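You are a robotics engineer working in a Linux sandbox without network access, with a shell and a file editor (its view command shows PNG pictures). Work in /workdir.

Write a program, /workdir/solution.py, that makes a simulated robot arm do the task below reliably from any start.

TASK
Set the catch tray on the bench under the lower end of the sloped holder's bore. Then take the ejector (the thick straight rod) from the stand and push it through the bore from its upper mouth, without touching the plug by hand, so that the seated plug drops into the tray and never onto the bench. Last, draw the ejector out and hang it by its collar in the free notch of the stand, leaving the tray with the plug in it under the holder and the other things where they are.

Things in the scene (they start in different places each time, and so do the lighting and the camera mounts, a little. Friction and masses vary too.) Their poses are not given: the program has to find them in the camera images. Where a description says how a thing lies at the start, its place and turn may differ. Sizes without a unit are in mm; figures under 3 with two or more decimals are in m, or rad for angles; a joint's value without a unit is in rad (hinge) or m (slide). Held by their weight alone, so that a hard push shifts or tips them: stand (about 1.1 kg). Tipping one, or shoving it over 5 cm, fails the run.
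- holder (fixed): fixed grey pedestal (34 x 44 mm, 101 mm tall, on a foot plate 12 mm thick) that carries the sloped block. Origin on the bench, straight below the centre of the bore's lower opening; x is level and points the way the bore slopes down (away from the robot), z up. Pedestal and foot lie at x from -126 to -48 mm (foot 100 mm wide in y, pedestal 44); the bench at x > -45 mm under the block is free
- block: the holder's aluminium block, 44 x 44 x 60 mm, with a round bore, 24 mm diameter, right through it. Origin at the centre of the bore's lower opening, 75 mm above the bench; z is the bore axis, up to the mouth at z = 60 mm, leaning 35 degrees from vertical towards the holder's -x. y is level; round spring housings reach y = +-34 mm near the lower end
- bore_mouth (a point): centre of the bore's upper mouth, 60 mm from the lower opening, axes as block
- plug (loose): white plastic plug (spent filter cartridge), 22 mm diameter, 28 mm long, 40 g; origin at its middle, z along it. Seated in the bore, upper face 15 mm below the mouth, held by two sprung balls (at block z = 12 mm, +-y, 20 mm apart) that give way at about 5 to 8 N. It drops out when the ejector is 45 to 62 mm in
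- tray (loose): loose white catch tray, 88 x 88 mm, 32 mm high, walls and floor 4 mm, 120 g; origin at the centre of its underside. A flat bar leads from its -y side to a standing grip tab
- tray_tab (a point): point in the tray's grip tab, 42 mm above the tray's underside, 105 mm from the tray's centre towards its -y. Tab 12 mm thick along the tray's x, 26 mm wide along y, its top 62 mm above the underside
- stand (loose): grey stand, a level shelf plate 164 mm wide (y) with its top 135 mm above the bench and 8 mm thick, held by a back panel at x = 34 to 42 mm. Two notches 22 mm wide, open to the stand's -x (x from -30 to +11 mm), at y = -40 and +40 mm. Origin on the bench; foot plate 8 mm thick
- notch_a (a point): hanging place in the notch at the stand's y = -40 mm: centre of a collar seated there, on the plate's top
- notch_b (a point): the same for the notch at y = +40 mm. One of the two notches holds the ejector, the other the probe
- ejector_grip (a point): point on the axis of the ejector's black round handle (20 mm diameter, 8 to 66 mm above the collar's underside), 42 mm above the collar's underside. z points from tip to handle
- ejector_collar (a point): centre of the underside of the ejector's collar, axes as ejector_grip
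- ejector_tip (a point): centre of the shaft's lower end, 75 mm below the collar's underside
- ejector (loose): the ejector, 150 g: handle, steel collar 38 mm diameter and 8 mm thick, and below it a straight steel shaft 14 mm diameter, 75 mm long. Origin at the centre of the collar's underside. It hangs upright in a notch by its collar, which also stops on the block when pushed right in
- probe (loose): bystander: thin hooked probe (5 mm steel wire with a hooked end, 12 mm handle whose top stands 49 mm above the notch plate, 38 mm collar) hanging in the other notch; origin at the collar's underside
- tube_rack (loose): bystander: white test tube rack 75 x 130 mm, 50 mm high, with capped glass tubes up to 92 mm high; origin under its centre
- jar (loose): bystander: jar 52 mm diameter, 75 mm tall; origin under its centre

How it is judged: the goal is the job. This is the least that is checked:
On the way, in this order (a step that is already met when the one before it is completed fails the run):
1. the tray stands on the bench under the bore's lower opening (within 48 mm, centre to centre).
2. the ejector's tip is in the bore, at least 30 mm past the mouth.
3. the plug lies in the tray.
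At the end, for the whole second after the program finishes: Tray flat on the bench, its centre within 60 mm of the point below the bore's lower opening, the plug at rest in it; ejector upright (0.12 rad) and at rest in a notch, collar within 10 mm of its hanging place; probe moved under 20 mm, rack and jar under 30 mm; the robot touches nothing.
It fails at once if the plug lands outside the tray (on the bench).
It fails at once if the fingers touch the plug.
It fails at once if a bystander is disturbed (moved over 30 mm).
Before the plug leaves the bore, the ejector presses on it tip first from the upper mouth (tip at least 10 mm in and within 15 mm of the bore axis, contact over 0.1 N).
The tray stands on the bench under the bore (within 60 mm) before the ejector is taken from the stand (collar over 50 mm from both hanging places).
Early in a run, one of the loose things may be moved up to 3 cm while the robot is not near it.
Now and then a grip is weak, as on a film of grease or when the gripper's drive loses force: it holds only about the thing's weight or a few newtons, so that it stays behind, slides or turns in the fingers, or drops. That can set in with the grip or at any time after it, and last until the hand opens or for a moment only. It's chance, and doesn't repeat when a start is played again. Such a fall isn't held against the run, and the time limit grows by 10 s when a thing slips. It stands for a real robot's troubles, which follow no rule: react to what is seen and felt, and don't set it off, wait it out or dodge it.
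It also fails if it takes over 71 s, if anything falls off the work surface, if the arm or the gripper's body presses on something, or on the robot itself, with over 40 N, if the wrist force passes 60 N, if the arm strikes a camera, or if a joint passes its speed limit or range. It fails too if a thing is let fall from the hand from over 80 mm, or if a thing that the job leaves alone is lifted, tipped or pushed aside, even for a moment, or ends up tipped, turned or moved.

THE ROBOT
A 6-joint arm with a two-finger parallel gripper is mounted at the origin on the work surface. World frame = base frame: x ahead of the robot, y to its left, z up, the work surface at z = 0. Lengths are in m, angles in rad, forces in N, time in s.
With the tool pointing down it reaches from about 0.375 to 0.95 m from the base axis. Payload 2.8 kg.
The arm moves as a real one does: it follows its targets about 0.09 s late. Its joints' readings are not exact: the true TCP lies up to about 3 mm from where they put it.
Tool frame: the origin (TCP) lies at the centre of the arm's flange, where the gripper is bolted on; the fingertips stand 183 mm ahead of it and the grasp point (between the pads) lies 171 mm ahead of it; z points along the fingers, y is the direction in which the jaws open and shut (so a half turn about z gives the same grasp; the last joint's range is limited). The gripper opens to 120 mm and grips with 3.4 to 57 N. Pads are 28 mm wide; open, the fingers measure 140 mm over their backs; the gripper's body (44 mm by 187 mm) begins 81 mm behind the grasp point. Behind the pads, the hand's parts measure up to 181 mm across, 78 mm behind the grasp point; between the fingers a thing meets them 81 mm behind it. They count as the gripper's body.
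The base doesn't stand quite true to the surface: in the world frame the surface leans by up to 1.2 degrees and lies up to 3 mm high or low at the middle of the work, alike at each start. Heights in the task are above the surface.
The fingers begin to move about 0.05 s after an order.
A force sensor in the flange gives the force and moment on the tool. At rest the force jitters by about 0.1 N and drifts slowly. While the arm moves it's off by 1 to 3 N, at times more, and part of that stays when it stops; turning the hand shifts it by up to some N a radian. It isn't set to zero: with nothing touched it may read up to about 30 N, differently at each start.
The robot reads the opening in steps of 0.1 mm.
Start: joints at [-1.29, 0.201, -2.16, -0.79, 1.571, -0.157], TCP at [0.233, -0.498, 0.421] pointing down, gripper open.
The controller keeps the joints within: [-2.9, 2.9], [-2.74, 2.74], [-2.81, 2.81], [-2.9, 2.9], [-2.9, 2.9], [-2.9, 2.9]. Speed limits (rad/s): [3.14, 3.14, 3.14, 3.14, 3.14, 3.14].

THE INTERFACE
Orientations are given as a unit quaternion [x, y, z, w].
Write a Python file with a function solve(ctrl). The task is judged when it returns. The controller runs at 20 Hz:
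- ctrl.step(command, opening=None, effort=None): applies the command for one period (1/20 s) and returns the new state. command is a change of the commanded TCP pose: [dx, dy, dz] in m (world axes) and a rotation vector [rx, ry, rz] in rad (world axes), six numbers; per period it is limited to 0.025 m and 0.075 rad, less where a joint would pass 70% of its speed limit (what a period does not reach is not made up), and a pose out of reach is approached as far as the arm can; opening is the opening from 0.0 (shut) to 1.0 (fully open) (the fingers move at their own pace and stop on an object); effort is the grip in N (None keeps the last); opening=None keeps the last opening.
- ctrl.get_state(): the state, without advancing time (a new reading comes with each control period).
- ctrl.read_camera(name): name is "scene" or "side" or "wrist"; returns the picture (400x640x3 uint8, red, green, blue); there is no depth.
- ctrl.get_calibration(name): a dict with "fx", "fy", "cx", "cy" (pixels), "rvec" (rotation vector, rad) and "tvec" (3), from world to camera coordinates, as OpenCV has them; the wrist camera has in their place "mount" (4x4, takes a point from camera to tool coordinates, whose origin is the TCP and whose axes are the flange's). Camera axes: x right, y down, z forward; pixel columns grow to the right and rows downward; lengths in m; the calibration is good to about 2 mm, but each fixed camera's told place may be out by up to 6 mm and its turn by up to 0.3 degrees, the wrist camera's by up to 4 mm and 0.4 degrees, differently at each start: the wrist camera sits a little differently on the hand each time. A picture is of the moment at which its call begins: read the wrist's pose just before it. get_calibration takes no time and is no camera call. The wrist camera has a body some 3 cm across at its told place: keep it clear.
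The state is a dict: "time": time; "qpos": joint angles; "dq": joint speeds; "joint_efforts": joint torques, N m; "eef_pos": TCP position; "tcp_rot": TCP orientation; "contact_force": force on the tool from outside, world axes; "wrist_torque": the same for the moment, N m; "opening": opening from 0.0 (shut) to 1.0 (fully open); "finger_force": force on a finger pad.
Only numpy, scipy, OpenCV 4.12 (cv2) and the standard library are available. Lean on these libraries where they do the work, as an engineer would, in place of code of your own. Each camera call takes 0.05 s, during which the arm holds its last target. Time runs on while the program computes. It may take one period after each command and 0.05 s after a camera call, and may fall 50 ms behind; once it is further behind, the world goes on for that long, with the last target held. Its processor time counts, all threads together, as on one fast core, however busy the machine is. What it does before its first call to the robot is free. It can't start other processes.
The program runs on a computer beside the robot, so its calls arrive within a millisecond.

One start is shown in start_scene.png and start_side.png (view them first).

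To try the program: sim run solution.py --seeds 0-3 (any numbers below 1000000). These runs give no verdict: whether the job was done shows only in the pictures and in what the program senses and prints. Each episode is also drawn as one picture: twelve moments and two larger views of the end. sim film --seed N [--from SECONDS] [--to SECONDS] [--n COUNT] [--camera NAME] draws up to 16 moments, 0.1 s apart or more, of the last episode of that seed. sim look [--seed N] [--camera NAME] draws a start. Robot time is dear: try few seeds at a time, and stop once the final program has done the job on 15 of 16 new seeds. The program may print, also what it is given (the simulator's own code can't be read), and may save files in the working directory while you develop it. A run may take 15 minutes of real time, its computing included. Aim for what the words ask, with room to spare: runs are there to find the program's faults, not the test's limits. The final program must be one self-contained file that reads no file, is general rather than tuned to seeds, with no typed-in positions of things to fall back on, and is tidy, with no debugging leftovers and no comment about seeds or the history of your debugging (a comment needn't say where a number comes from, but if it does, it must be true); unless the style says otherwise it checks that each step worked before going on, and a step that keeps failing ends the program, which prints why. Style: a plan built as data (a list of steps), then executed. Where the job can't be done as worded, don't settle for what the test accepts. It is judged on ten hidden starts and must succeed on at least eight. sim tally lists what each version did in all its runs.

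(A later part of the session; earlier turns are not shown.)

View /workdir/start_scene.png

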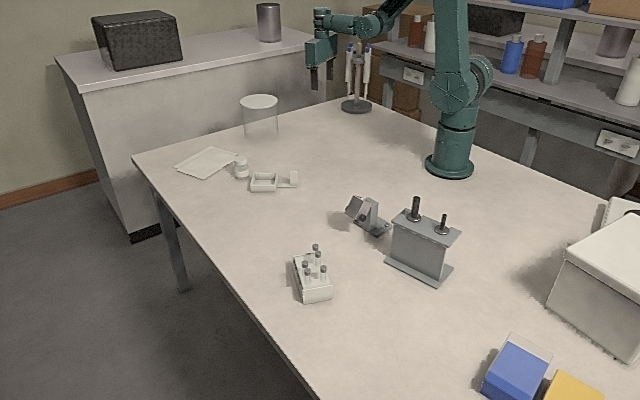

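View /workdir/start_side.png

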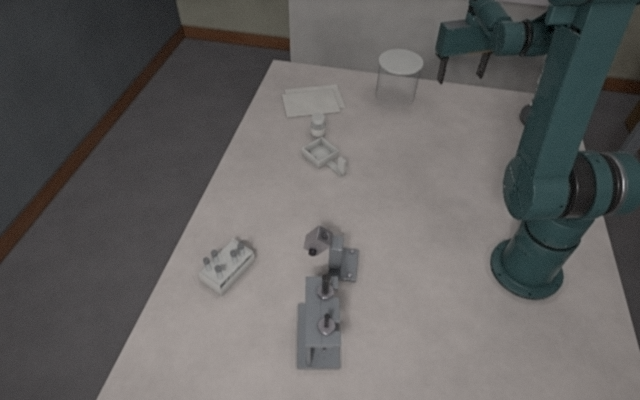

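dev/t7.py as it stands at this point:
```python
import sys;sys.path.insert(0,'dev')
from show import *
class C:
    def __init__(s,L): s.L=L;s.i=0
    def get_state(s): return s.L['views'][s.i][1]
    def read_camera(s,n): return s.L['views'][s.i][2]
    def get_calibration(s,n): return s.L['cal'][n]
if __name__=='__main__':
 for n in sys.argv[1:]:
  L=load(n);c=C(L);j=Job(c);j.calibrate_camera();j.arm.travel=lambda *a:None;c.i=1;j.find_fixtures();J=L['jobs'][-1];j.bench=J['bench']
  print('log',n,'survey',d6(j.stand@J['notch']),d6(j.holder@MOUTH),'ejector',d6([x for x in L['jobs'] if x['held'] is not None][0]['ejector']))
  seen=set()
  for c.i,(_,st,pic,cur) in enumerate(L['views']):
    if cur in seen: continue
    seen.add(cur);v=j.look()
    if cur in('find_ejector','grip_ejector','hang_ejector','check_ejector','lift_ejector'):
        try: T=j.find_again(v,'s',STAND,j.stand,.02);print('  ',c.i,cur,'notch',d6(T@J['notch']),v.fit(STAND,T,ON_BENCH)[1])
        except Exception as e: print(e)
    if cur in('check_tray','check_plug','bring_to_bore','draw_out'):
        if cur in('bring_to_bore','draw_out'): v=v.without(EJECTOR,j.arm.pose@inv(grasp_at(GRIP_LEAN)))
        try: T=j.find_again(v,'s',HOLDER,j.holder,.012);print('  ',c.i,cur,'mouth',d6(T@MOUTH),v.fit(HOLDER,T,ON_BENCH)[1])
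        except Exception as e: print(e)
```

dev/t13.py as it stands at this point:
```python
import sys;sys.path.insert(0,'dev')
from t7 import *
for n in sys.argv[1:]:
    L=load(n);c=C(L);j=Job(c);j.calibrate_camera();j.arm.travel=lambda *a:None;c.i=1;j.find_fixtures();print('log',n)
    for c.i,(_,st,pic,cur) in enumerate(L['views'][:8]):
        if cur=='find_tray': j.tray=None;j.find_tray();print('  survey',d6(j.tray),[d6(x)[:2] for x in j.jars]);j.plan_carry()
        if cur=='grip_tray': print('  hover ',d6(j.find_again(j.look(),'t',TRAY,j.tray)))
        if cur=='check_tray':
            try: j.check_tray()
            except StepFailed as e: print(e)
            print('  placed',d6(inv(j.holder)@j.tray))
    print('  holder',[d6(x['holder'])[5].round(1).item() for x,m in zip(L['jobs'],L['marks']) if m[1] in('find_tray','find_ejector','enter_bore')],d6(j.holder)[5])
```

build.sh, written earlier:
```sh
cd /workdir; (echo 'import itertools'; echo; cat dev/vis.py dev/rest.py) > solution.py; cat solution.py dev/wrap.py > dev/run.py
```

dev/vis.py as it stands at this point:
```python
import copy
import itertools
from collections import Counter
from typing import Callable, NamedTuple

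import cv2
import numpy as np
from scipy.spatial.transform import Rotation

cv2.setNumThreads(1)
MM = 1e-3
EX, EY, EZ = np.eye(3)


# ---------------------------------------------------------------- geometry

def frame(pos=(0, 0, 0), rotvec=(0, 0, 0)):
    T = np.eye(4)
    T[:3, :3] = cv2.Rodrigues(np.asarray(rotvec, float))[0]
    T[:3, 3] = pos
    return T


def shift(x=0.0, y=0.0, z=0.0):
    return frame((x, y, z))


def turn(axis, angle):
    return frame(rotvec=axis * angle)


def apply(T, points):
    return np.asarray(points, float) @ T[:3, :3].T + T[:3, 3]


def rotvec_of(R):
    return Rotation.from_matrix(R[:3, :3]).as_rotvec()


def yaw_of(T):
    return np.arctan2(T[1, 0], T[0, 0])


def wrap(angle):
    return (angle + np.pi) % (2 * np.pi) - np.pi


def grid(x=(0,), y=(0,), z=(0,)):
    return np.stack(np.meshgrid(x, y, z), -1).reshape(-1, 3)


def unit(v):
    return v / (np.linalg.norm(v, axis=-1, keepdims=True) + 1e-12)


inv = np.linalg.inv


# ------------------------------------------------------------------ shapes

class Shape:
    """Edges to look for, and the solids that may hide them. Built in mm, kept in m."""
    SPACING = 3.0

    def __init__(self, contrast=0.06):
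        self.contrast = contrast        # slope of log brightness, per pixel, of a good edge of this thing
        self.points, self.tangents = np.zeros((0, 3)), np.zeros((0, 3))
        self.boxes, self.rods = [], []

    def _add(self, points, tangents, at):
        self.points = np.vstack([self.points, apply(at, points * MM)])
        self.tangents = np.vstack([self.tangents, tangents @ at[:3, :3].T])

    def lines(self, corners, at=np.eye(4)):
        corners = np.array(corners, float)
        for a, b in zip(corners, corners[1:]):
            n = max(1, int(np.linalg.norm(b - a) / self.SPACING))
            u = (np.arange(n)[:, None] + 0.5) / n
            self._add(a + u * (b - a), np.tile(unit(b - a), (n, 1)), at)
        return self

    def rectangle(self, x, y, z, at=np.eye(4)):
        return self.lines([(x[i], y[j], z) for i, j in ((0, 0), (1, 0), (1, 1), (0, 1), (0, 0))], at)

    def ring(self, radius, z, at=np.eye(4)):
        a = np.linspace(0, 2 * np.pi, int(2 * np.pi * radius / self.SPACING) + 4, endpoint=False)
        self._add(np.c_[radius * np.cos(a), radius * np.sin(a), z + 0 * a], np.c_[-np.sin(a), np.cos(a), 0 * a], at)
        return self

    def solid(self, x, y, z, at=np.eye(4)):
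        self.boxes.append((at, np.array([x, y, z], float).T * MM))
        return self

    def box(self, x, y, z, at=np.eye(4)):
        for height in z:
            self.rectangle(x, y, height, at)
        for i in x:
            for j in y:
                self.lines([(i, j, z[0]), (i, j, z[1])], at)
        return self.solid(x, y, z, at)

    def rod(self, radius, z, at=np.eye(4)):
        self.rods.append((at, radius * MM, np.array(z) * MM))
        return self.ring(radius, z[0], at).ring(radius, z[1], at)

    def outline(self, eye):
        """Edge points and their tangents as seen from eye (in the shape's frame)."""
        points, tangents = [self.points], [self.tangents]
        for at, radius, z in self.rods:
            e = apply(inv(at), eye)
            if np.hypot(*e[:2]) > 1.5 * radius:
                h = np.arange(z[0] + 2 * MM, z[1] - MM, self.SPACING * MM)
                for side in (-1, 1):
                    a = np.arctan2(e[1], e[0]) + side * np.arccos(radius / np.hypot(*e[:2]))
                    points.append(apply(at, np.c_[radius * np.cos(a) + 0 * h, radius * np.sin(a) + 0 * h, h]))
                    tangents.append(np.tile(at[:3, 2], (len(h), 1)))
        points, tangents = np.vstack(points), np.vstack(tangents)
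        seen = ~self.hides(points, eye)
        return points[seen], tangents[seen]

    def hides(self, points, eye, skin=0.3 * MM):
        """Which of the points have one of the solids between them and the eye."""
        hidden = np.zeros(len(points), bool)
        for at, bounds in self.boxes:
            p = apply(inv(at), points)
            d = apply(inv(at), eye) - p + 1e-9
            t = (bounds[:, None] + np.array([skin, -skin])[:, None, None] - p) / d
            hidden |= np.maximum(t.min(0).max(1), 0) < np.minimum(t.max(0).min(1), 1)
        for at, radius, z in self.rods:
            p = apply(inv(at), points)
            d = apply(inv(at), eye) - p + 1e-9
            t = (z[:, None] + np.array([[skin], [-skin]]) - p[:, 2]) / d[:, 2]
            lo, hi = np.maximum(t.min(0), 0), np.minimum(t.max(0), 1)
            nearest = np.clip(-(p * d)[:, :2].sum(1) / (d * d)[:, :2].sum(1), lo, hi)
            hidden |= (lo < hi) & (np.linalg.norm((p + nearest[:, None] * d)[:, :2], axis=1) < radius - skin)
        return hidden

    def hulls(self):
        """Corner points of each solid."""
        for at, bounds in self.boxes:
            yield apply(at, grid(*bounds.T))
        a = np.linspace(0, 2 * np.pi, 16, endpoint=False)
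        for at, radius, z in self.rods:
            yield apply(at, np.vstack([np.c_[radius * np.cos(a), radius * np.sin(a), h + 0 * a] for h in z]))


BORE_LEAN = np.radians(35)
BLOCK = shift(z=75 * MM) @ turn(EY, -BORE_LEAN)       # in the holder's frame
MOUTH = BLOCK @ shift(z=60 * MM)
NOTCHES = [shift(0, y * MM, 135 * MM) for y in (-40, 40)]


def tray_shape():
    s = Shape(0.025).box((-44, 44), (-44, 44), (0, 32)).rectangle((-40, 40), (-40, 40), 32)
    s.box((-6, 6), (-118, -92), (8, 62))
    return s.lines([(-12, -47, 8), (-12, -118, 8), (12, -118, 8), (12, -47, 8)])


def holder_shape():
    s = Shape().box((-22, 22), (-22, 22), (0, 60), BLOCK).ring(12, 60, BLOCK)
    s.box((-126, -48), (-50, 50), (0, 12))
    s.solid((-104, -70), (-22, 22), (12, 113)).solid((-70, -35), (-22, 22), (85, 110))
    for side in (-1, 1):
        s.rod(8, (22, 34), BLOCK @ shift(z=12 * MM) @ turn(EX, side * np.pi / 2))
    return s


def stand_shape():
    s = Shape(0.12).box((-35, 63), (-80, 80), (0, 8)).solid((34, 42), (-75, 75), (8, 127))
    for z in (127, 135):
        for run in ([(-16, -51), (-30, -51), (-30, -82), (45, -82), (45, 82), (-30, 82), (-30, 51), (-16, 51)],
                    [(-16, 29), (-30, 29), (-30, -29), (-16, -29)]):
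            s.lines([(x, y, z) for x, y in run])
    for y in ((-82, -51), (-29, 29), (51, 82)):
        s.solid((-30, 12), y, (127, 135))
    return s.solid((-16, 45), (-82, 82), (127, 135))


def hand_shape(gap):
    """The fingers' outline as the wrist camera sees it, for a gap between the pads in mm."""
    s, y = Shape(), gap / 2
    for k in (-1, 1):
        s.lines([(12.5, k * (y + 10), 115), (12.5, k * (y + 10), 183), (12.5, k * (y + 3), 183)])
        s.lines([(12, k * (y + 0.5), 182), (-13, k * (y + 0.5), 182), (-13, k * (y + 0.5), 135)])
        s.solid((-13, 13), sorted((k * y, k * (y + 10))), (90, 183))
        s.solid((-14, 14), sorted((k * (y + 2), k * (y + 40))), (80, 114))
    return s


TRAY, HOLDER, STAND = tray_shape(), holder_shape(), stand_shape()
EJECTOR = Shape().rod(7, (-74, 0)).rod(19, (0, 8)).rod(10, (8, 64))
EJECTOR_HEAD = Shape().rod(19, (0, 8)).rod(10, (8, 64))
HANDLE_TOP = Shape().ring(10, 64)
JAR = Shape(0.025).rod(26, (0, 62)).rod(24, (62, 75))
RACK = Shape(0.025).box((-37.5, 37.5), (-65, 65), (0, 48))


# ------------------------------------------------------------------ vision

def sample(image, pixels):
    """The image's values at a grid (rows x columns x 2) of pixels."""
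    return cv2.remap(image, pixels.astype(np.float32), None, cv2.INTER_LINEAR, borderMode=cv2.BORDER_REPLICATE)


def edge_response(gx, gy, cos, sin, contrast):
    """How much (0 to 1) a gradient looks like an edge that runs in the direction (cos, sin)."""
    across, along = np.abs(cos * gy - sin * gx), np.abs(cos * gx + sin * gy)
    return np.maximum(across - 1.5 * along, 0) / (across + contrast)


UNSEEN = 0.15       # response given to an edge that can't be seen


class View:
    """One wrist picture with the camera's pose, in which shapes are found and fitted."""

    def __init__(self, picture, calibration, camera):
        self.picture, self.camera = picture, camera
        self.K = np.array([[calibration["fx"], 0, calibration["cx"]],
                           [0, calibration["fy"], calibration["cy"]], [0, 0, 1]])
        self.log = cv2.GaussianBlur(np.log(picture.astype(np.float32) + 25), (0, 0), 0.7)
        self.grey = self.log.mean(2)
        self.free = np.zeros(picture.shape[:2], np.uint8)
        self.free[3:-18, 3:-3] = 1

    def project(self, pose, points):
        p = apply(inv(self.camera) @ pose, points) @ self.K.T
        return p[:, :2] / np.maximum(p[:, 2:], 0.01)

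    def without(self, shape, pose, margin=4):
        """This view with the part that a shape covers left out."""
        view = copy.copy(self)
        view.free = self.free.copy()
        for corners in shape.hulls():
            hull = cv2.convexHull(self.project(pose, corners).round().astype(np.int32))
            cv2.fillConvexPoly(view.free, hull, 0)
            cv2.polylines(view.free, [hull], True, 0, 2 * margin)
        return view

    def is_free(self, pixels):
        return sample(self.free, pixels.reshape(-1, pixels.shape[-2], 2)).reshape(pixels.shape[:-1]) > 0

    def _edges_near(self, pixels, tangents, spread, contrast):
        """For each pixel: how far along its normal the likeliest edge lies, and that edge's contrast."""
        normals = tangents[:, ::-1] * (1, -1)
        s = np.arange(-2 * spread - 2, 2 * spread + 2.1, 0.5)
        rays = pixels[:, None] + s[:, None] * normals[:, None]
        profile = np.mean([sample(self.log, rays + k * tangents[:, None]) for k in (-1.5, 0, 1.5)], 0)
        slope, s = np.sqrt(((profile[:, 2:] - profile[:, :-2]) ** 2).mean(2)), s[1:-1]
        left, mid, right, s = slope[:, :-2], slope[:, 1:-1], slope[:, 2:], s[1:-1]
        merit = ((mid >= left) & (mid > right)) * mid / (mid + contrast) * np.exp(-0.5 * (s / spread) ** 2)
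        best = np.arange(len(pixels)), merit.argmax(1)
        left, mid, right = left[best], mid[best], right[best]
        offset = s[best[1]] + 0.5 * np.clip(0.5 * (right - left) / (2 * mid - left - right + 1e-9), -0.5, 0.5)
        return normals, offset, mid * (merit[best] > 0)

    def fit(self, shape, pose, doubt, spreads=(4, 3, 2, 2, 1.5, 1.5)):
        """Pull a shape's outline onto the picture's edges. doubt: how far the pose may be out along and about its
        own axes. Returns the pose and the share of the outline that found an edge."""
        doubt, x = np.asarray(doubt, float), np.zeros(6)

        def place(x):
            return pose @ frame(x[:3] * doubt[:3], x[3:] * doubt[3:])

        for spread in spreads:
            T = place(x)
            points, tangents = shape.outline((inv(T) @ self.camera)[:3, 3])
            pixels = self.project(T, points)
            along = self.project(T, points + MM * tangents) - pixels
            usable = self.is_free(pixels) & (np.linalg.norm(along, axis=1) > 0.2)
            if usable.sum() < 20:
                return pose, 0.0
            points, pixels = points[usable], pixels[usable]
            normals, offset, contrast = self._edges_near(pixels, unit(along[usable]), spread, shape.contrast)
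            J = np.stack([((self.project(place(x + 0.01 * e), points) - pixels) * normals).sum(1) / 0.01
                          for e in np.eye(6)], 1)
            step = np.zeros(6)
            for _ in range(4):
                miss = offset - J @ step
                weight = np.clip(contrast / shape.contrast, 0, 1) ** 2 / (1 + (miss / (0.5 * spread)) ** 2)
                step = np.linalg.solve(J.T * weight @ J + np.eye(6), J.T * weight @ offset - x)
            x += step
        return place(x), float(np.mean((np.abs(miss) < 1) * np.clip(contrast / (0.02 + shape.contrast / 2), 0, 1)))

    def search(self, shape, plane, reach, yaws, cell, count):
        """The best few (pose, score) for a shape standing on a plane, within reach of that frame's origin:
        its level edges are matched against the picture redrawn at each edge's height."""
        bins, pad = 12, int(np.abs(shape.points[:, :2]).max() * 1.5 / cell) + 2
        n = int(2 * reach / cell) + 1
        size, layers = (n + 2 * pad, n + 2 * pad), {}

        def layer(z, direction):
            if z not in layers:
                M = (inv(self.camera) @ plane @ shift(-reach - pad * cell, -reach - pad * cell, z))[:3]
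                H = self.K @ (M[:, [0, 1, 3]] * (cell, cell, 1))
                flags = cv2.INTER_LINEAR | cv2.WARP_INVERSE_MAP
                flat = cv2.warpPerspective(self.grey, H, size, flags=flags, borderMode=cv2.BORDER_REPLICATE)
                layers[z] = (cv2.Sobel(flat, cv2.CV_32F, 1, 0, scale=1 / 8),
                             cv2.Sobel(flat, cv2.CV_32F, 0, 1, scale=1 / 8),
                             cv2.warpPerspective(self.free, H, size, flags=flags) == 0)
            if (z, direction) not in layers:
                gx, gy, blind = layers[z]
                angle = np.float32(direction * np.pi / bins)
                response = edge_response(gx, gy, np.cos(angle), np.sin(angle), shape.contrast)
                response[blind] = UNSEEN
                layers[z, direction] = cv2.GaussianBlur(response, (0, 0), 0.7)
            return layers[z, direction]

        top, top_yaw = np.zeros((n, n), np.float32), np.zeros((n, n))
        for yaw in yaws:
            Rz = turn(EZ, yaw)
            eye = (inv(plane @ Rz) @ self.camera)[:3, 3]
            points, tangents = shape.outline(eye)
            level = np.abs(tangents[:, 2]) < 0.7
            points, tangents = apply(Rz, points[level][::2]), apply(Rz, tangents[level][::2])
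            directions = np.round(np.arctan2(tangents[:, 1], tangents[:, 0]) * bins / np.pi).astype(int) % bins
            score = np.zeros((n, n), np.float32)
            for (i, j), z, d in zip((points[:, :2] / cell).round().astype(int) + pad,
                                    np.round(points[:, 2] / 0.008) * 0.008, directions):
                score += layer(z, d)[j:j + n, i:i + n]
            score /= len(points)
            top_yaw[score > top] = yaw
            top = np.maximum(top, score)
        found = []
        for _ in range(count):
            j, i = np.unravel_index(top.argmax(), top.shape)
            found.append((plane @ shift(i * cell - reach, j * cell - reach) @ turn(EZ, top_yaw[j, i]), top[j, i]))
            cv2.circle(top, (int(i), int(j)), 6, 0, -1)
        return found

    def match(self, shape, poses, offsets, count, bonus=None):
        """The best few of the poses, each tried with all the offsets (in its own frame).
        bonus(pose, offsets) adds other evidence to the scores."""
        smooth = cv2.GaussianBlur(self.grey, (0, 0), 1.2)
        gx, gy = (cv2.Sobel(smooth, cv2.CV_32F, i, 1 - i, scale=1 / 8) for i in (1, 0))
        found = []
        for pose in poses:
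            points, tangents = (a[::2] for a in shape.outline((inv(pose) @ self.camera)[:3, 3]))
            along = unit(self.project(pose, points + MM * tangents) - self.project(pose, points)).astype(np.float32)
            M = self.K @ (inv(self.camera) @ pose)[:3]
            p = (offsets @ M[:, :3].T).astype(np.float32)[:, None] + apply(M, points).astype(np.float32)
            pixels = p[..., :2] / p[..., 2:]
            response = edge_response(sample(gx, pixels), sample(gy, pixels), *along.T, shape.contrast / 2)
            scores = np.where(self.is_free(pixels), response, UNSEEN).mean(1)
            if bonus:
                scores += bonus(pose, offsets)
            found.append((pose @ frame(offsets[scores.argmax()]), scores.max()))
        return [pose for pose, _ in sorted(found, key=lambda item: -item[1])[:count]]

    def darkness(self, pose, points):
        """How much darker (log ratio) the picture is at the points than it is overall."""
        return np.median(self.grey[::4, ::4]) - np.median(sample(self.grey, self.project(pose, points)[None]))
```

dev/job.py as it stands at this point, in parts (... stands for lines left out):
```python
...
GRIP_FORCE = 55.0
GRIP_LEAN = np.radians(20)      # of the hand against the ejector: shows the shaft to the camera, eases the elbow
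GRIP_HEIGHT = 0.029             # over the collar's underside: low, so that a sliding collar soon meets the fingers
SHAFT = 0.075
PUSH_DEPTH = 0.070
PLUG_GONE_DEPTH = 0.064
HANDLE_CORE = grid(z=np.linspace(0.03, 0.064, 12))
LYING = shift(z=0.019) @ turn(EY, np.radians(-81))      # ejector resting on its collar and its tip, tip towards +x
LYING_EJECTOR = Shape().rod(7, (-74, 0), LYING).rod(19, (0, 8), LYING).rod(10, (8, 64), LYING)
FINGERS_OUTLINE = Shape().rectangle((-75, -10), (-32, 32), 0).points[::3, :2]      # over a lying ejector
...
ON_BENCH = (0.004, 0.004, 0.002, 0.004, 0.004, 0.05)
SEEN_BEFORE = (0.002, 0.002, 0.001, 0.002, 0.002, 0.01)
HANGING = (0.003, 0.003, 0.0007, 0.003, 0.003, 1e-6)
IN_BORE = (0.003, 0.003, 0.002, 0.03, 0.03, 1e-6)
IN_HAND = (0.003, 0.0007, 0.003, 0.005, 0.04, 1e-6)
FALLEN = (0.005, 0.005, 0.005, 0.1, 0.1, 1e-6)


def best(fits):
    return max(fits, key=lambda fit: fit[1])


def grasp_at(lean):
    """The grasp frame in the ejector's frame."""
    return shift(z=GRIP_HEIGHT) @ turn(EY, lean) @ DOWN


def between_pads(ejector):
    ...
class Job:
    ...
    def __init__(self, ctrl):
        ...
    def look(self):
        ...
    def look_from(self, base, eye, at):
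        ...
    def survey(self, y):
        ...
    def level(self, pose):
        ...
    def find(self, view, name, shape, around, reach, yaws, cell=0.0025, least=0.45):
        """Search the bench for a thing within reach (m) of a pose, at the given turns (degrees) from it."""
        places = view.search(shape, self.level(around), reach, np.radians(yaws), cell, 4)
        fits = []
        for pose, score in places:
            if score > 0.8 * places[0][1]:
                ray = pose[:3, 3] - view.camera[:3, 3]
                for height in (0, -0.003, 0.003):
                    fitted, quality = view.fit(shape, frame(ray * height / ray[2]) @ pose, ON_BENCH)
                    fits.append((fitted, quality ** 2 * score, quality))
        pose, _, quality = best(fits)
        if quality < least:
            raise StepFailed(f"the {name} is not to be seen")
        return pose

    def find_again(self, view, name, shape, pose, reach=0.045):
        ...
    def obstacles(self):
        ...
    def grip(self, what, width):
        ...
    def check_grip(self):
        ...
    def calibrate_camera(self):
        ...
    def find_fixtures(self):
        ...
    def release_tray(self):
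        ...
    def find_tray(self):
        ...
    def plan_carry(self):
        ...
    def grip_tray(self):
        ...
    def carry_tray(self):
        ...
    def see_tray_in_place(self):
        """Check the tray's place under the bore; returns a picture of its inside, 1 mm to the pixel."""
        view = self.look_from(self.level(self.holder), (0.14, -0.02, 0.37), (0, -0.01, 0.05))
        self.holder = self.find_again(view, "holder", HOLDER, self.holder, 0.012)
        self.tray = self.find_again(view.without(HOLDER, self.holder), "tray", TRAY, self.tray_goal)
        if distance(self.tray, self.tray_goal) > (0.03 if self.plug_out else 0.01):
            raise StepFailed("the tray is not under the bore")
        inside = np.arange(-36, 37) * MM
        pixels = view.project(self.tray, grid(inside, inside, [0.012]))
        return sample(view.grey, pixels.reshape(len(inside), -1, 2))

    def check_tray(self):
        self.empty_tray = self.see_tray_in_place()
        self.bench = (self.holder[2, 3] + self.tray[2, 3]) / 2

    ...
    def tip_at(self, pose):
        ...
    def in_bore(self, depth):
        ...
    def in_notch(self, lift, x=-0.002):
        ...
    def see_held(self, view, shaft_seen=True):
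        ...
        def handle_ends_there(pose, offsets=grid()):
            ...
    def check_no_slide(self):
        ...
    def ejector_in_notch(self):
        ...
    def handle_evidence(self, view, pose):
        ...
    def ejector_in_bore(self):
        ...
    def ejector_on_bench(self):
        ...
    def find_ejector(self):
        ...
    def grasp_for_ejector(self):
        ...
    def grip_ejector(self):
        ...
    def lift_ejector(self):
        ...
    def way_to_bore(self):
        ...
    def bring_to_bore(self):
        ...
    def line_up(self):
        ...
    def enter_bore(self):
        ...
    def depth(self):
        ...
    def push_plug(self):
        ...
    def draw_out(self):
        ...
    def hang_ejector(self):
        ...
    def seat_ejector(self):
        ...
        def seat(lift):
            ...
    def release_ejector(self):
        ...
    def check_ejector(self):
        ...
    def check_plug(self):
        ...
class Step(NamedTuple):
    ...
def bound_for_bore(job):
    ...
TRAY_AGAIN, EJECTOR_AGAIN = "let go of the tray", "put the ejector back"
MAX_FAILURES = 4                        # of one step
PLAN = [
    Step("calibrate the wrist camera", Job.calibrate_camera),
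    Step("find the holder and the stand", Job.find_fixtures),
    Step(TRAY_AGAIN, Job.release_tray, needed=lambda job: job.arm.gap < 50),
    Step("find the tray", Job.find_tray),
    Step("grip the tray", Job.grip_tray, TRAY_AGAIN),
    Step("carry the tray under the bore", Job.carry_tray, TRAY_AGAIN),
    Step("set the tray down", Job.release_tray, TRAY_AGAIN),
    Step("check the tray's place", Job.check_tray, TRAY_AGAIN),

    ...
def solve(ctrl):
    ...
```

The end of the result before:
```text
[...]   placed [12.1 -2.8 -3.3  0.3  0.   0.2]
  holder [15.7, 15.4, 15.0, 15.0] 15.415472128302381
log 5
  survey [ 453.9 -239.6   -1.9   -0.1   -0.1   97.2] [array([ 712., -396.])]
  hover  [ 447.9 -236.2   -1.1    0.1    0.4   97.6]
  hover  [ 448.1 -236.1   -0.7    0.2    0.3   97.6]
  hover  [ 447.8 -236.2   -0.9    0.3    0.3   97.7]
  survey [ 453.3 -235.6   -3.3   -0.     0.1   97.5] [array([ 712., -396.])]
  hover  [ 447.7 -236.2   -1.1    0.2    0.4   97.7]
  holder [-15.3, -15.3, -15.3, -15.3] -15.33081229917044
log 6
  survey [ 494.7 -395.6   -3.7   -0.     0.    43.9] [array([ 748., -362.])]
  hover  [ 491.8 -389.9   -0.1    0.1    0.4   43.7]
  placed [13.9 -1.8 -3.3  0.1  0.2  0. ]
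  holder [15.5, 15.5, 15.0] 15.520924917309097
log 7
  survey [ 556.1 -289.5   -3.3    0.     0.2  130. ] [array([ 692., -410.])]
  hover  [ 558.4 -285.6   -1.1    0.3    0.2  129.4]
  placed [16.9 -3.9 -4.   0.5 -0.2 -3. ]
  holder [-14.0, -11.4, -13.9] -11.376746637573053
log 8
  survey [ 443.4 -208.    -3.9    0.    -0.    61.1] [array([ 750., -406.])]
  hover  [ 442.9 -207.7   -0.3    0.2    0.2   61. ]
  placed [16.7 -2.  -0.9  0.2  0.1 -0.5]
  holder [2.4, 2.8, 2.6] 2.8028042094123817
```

```bash
cd /workdir; cat > dev/t14.py <<'E'
import sys;sys.path.insert(0,'dev')
from t7 import *
def crop(v,items,c,Z=4,r=78):
    im=cv2.resize(v.picture[...,::-1],None,fx=Z,fy=Z,interpolation=cv2.INTER_CUBIC)
    for sh,T in items:
        for u in v.project(T,sh.outline((inv(T)@v.camera)[:3,3])[0]): cv2.circle(im,tuple(((u+.5)*Z-.5).round().astype(int).tolist()),1,(0,0,255),-1)
    return cv2.getRectSubPix(im,(2*r*Z,2*r*Z),tuple((v.project(c,[[0,0,.05]])[0]*Z).tolist()))
if __name__=='__main__':
  ims=[];ims2=[]
  for n in (1,7,5):
    L=load(n);c=C(L);j=Job(c);j.calibrate_camera();j.arm.travel=lambda *a:None;c.i=1;j.find_fixtures()
    c.i=2;j.find_tray();j.plan_carry();ims.append(crop(j.look(),[(TRAY,j.tray)],j.tray))
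    if n==5: L=load(2);c=C(L);j=Job(c);j.calibrate_camera();j.arm.travel=lambda *a:None;c.i=1;j.find_fixtures();c.i=2;j.find_tray();j.plan_carry()
    c.i=4
    try: j.check_tray()
    except StepFailed: pass
    ims2.append(crop(j.look(),[(TRAY,j.tray),(HOLDER,j.holder)],j.holder))
  cv2.imwrite('m.png',np.vstack([np.hstack(ims),np.hstack(ims2)]))
E
python3 dev/t14.py
```

View /workdir/m.png

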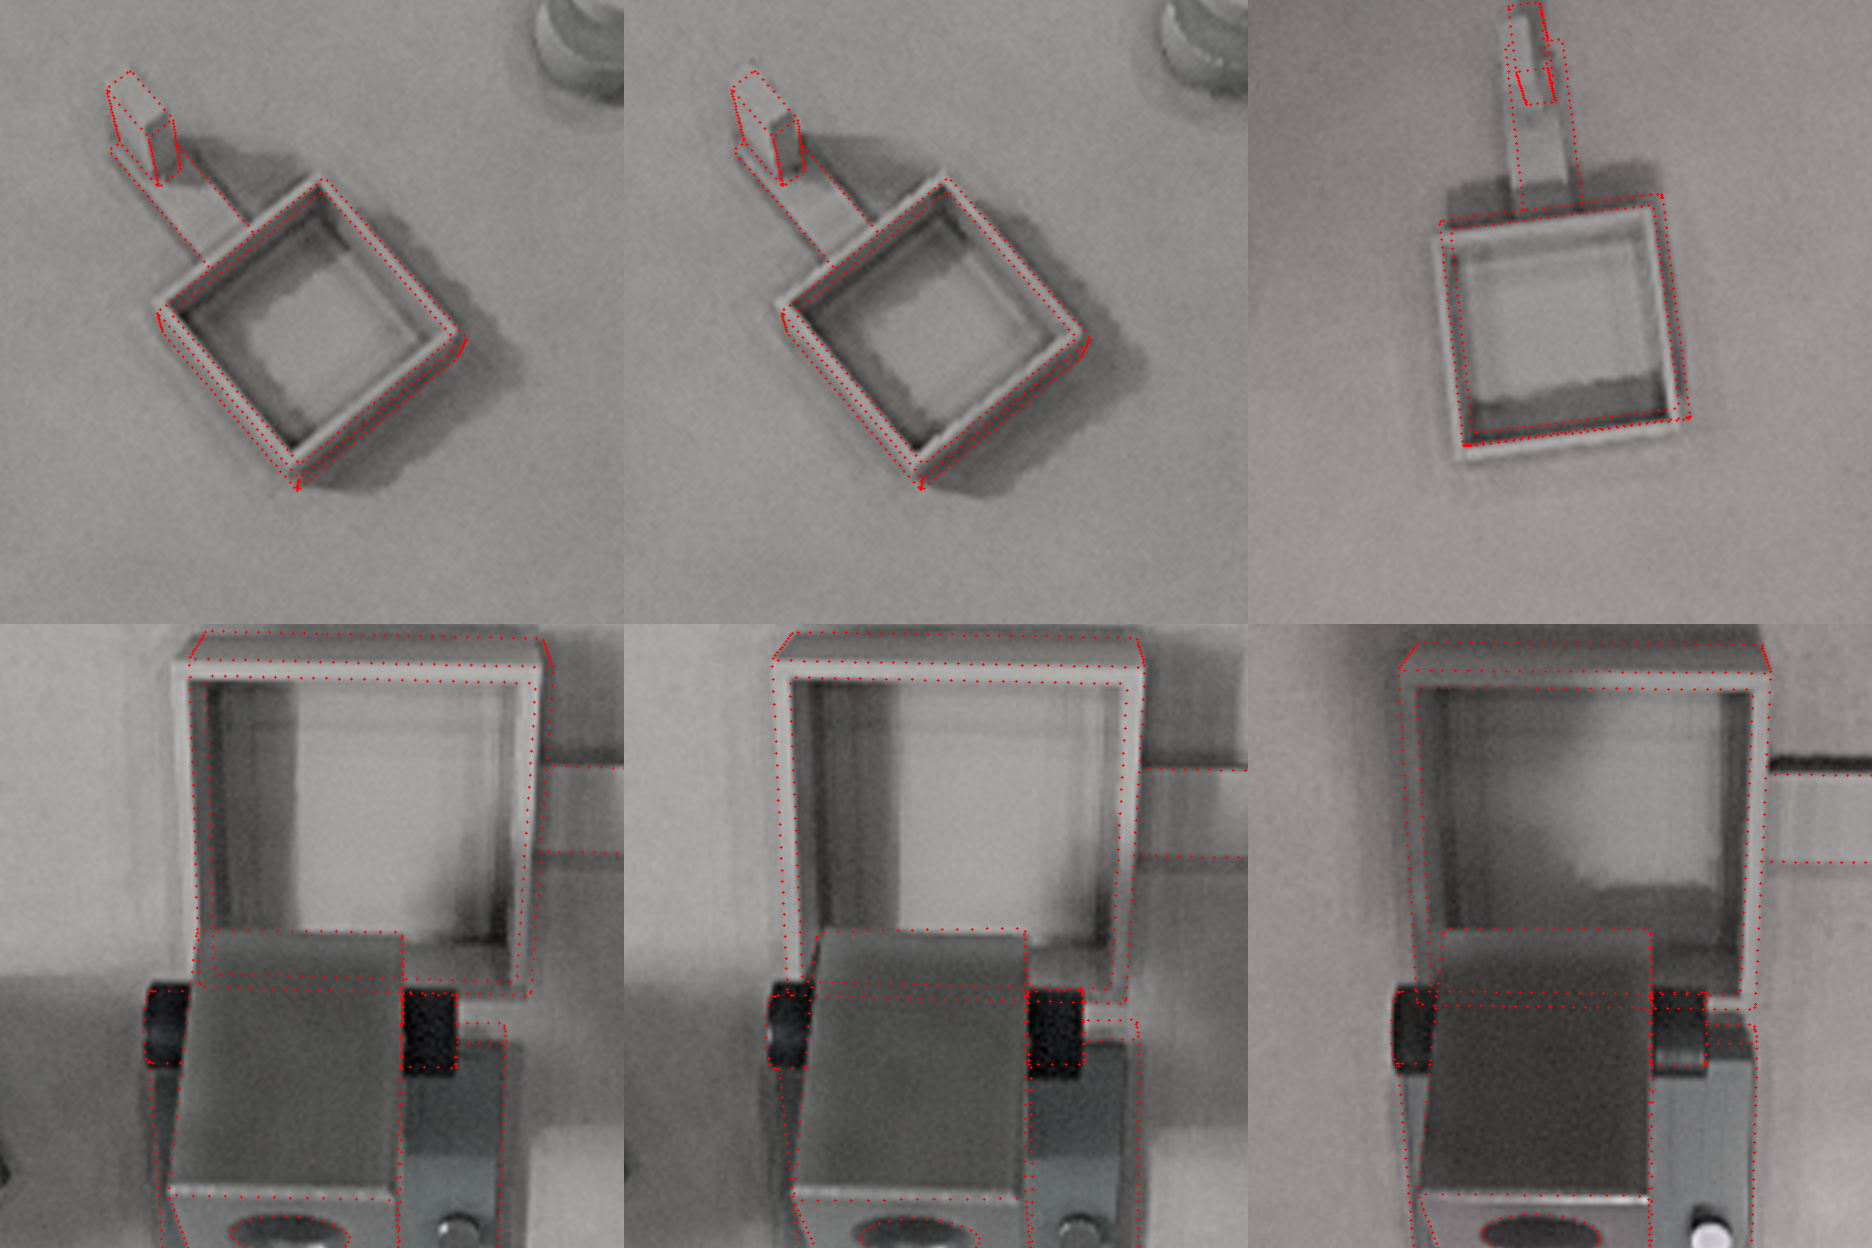

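```bash
cd /workdir; cat > dev/t15.py <<'E'
import sys;sys.path.insert(0,'dev')
from t7 import *
blk=Shape().box((-22,22),(-22,22),(0,60),BLOCK).ring(12,60,BLOCK)
for side in(-1,1): blk.rod(9,(22,34),BLOCK@shift(z=12*MM)@turn(EX,side*np.pi/2))
ims=[]
for n,i in((7,4),(7,5),(7,8),(6,4),(6,5),(6,8),(8,4),(8,1),(8,8)):
    L=load(n);c=C(L);j=Job(c);j.calibrate_camera();J=L['jobs'][14];j.bench=J['bench'];c.i=i;v=j.look()
    T,q=v.fit(blk,J['holder'],(.003,.003,.0005,.001,.001,.01));print(d6(T),q)
    xs=np.arange(-30,-140,-.2)*MM;ys=np.arange(62,-62,-.2)*MM
    P=np.stack(np.meshgrid(xs,ys,[.012],indexing='ij'),-1).reshape(-1,3)
    im=sample(v.picture[...,::-1].copy(),v.project(T,P).reshape(len(xs),len(ys),2));im=cv2.convertScaleAbs(im,alpha=1.4)
    for x in(-48,-126): cv2.line(im,(0,int((-30-x)*5)),(900,int((-30-x)*5)),(0,0,255))
    for y in(50,-50): cv2.line(im,(int((62-y)*5),0),(int((62-y)*5),900),(0,0,255))
    ims.append(im)
cv2.imwrite('m.png',np.vstack([np.hstack(ims[k:k+3]) for k in(0,3,6)]))
E
python3 dev/t15.py
```

View /workdir/m.png

```text
[597.4  53.9  -1.9  -0.7   0.  -14.4] 0.8709129691123962
[596.   52.7  -1.8  -0.7   0.1 -14.2] 0.8082016706466675
[596.7  53.3  -2.   -0.7   0.1 -14.4] 0.8588877320289612
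[675.   76.4  -3.1  -0.2  -0.1  15.2] 0.8101950287818909
[674.2  76.4  -3.3  -0.1  -0.1  15. ] 0.749626100063324
[674.4  76.1  -3.1  -0.2  -0.1  15. ] 0.7192022800445557
[599.5  45.6  -2.7  -0.2   0.    2.6] 0.9222210645675659
[599.3  45.   -2.8  -0.2   0.    2.4] 0.838376522064209
[599.7  45.2  -2.7  -0.2   0.    2.6] 0.830579400062561
```

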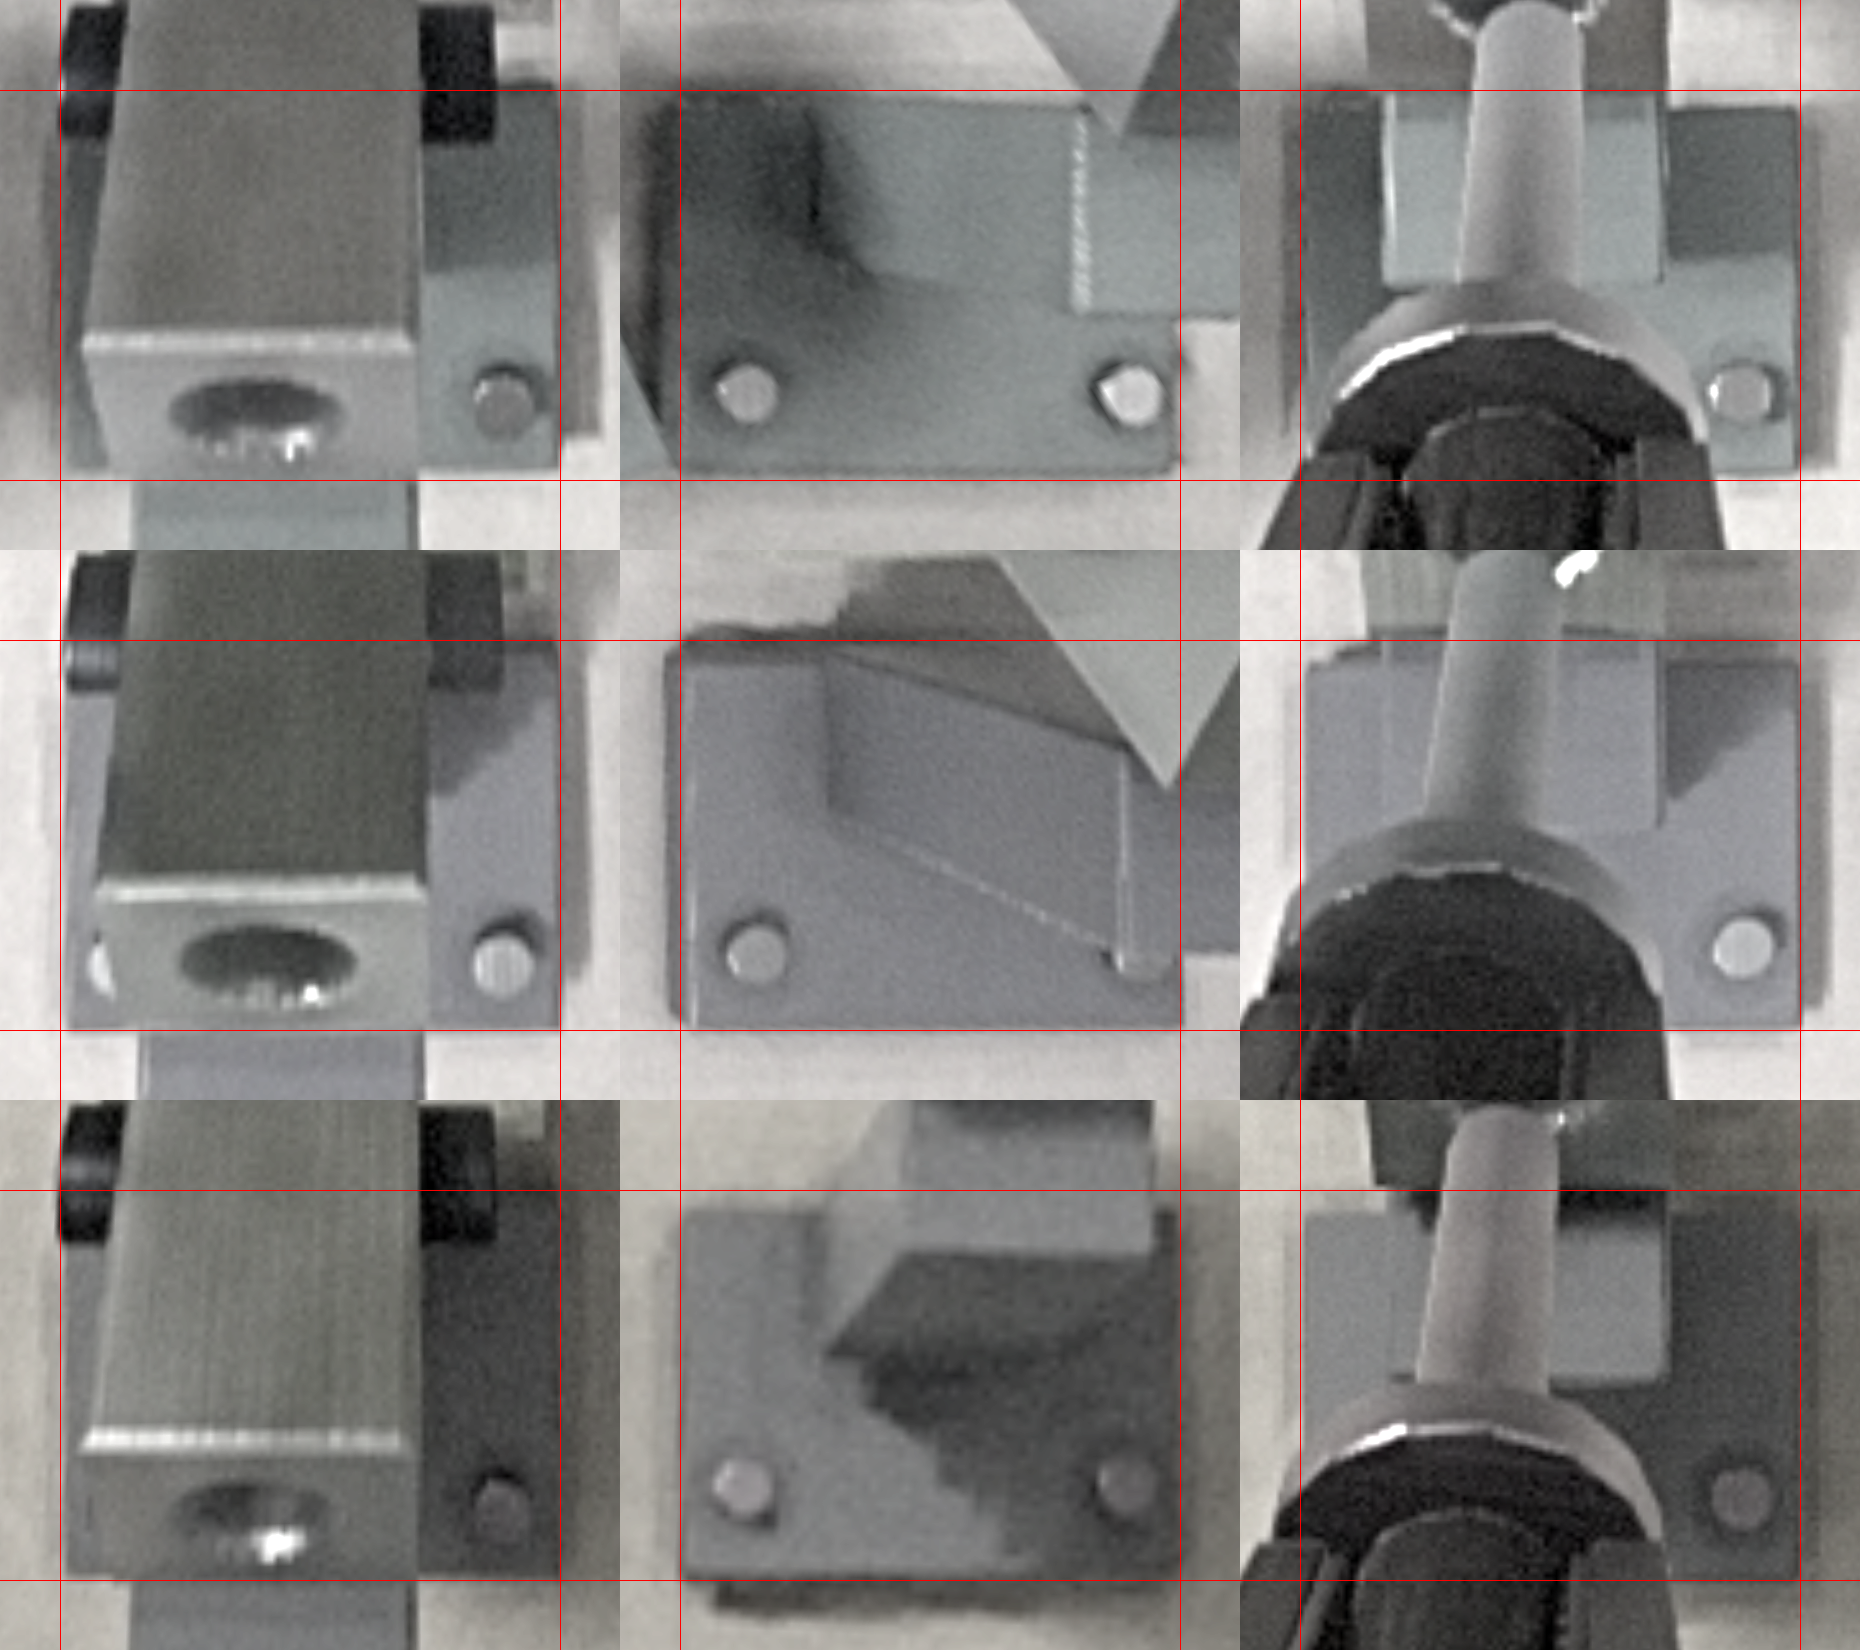

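```bash
cd /workdir; python3 - <<'E'
s=open('dev/vis.py').read()
s=s.replace("s.box((-126, -48), (-50, 50), (0, 12))","s.box((-125, -52), (-49.5, 49.5), (0, 12))").replace("s.solid((-104, -70), (-22, 22), (12, 113)).solid((-70, -35), (-22, 22), (85, 110))","s.solid((-83, -49), (-22, 22), (12, 101)).solid((-49, -35), (-22, 22), (85, 101))").replace("s.rod(8, (22","s.rod(9, (22")
open('dev/vis.py','w').write(s)
j=open('dev/job.py').read()
j=j.replace('''            raise StepFailed(f"the {name} is not to be seen")
        return pose
''','''            raise StepFailed(f"the {name} is not to be seen")
        return on_rim(view, pose) if shape is TRAY else pose
''')
j=j.replace('''def grasp_at(''','''def on_rim(view, tray):
    """Edges alone may place the tray one wall thickness off: shift it onto its rim, which is brighter than the
    walls on both sides of it."""
    near = np.arange(-7, 8) * MM
    offsets, level = grid(near, near), frame(tray[:3, 3], EZ * yaw_of(tray))
    rim = Shape().rectangle((-42, 42), (-42, 42), 32)
    outward = np.cross(rim.tangents, EZ)
    pixels = [view.project(level, (offsets[:, None] + rim.points + k * outward).reshape(-1, 3)).reshape(len(offsets), -1, 2)
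              for k in (-0.004, 0, 0.004)]
    inside, top, outside = (sample(view.grey, p) for p in pixels)
    ridge = np.clip(top - inside, -0.15, 0.15) + np.clip(top - outside, -0.1, 0.1)
    offset = offsets[(ridge * view.is_free(pixels[1])).mean(1).argmax()]
    return view.fit(TRAY, level @ frame(offset), ON_BENCH, (1.2, 1.2))[0]


def grasp_at(''')
j=j.replace("(0.03 if self.plug_out else 0.01)","(0.03 if self.plug_out else 0.013)")
j=j.replace("self.bench = (self.holder[2, 3] + self.tray[2, 3]) / 2","self.bench = self.holder[2, 3]")
open('dev/job.py','w').write(j)
E
sh dev/build.sh;python3 dev/t13.py 1 2 3 4 5 6 7 8; sim run dev/run.py --seeds 4-9
```

```text
log 1
  survey [ 559.4 -286.5   -2.8    0.    -0.   129.4] [array([ 692., -410.])]
  hover  [ 559.1 -284.9   -1.    -0.     0.1  129.4]
  placed [18.1 -8.4 -4.4  0.6 -0.  -0.4]
  holder [-14.0, -13.9, -14.7] -14.074799106381516
log 2
  survey [ 448.5 -236.1   -2.5   -0.    -0.    97.6] [array([ 712., -396.])]
  hover  [ 447.5 -236.2   -1.3    0.3    0.3   97.6]
the tray is not under the bore
  placed [-13.7  55.3   0.4  -0.    0.1 -16.7]
  holder [-15.1, -14.2, -14.4] -3.987836192817388
log 3
  survey [ 443.4 -208.    -3.7    0.     0.    61.1] [array([ 744., -404.]), array([ 398., -246.])]
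  hover  [ 443.1 -208.     0.2    0.2    0.3   61.2]
  placed [18.3 -5.5 -2.2  0.1 -0.2 -0.5]
  holder [2.4, 2.8, 2.5, 2.5] 2.8127307852953796
log 4
  survey [ 491.5 -392.2   -3.2   -0.     0.1   43.9] [array([ 748., -364.])]
  hover  [ 491.9 -390.     0.     0.1    0.3   43.6]
  placed [13.  -2.9 -3.7  0.2 -0.   0.3]
  holder [15.7, 15.4, 15.0, 15.0] 15.353936245144476
log 5
  survey [ 448.4 -236.1   -2.9    0.     0.1   97.6] [array([ 712., -396.])]
  hover  [ 448.1 -236.2   -1.     0.1    0.4   97.6]
  hover  [ 448.  -236.1   -1.     0.1    0.2   97.7]
  hover  [ 447.8 -236.2   -1.1    0.2    0.3   97.7]
  survey [ 448.5 -236.2   -3.1    0.     0.1   97.5] [array([ 712., -396.])]
  hover  [ 447.6 -236.2   -1.1    0.2    0.3   97.7]
  holder [-15.3, -15.3, -15.3, -15.3] -0.8417228925668417
log 6
  survey [ 491.2 -392.    -3.     0.     0.1   43.9] [array([ 748., -362.])]
  hover  [ 491.9 -389.9   -0.     0.1    0.3   43.7]
  placed [14.3 -1.7 -3.9  0.2 -0.   0.1]
  holder [15.5, 15.5, 15.0] 15.5047423835065
log 7
  survey [ 560.  -286.5   -4.9   -0.1    0.1  129.4] [array([ 692., -410.])]
  hover  [ 559.5 -284.7   -1.2    0.1    0.2  129.3]
  placed [17.7 -2.9 -2.4  0.5  0.  -0.1]
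  holder [-14.0, -11.4, -13.9] -14.266303705292513
log 8
  survey [ 443.4 -208.    -4.2    0.     0.    61.1] [array([ 750., -406.])]
  hover  [ 442.9 -207.8   -0.2    0.2    0.3   61.1]
  placed [16.4 -1.7 -2.3  0.3 -0.1 -0.5]
  holder [2.4, 2.8, 2.6] 2.736881850192481
seed 4: ran (45.17 s, 2.32 s of it while the program computed)
  peaks (forces smoothed over 0.04 s; joint_speed as a share of its limit): {'wrist_N': 38.13, 'joint_speed': 0.51}
  printed:
    27.3 s, enter the bore: the ejector's tip missed the bore
    Done: the plug is in the tray and the ejector hangs in its notch.
    log 11 calibrate_camera@0 find_fixtures@0 find_tray@3 grip_tray@5 carry_tray@8 release_tray@12 check_tray@14 find_ejector@16 grip_ejector@18 lift_ejector@20 bring_to_bore@22 line_up@24 enter_bore@25 line_up@27 enter_bore@28 push_plug@30 draw_out@32 hang_ejector@33 release_ejector@37 check_ejector@41 check_plug@42
seed 5: ran (52.2 s, 4.85 s of it while the program computed)
  peaks (forces smoothed over 0.04 s; joint_speed as a share of its limit): {'wrist_N': 3.64, 'joint_speed': 0.56}
  printed:
    8.6 s, carry the tray under the bore: the grip has lost its force
    26.2 s, check the tray's place: the holder is not to be seen
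    32.5 s, grip the tray: the tray is not to be seen
    38.5 s, grip the tray: the tray is not to be seen
    41.0 s, find the tray: the tray is not to be seen
    44.0 s, grip the tray: the tray is not to be seen
    50.7 s, grip the tray: the tray is not to be seen
    Giving up: 'grip the tray' failed 4 times.
    log 12 calibrate_camera@0 find_fixtures@0 find_tray@3 grip_tray@5 carry_tray@8 release_tray@9 find_tray@11 grip_tray@14 carry_tray@16 release_tray@21 check_tray@24 find_tray@26 grip_tray@29 find_tray@33 grip_tray@35 find_tray@39 find_tray@41 grip_tray@42 find_tray@44 grip_tray@47
seed 6: ran (40.51 s, 1.86 s of it while the program computed)
  peaks (forces smoothed over 0.04 s; joint_speed as a share of its limit): {'wrist_N': 6.32, 'joint_speed': 0.5}
  printed:
    Done: the plug is in the tray and the ejector hangs in its notch.
    log 9 
seed 7: ran (39.68 s, 1.63 s of it while the program computed)
  peaks (forces smoothed over 0.04 s; joint_speed as a share of its limit): {'wrist_N': 10.6, 'joint_speed': 0.58}
  printed:
    Done: the plug is in the tray and the ejector hangs in its notch.
    log 10 
seed 8: ran (41.21 s, 1.76 s of it while the program computed)
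  peaks (forces smoothed over 0.04 s; joint_speed as a share of its limit): {'wrist_N': 7.23, 'joint_speed': 0.5}
  printed:
    Done: the plug is in the tray and the ejector hangs in its notch.
    log 13 
seed 9: ran (42.43 s, 2.23 s of it while the program computed)
  peaks (forces smoothed over 0.04 s; joint_speed as a share of its limit): {'wrist_N': 8.74, 'joint_speed': 0.5}
  printed:
    Done: the plug is in the tray and the ejector hangs in its notch.
    log 14 
seed 4 drawn, picture: /workdir/pics/film_21_4.png
seed 5 drawn, picture: /workdir/pics/film_21_5.png
seed 6 drawn, picture: /workdir/pics/film_21_6.png
seed 7 drawn, picture: /workdir/pics/film_21_7.png
seed 8 drawn, picture: /workdir/pics/film_21_8.png
seed 9 drawn, picture: /workdir/pics/film_21_9.png
6 run
```

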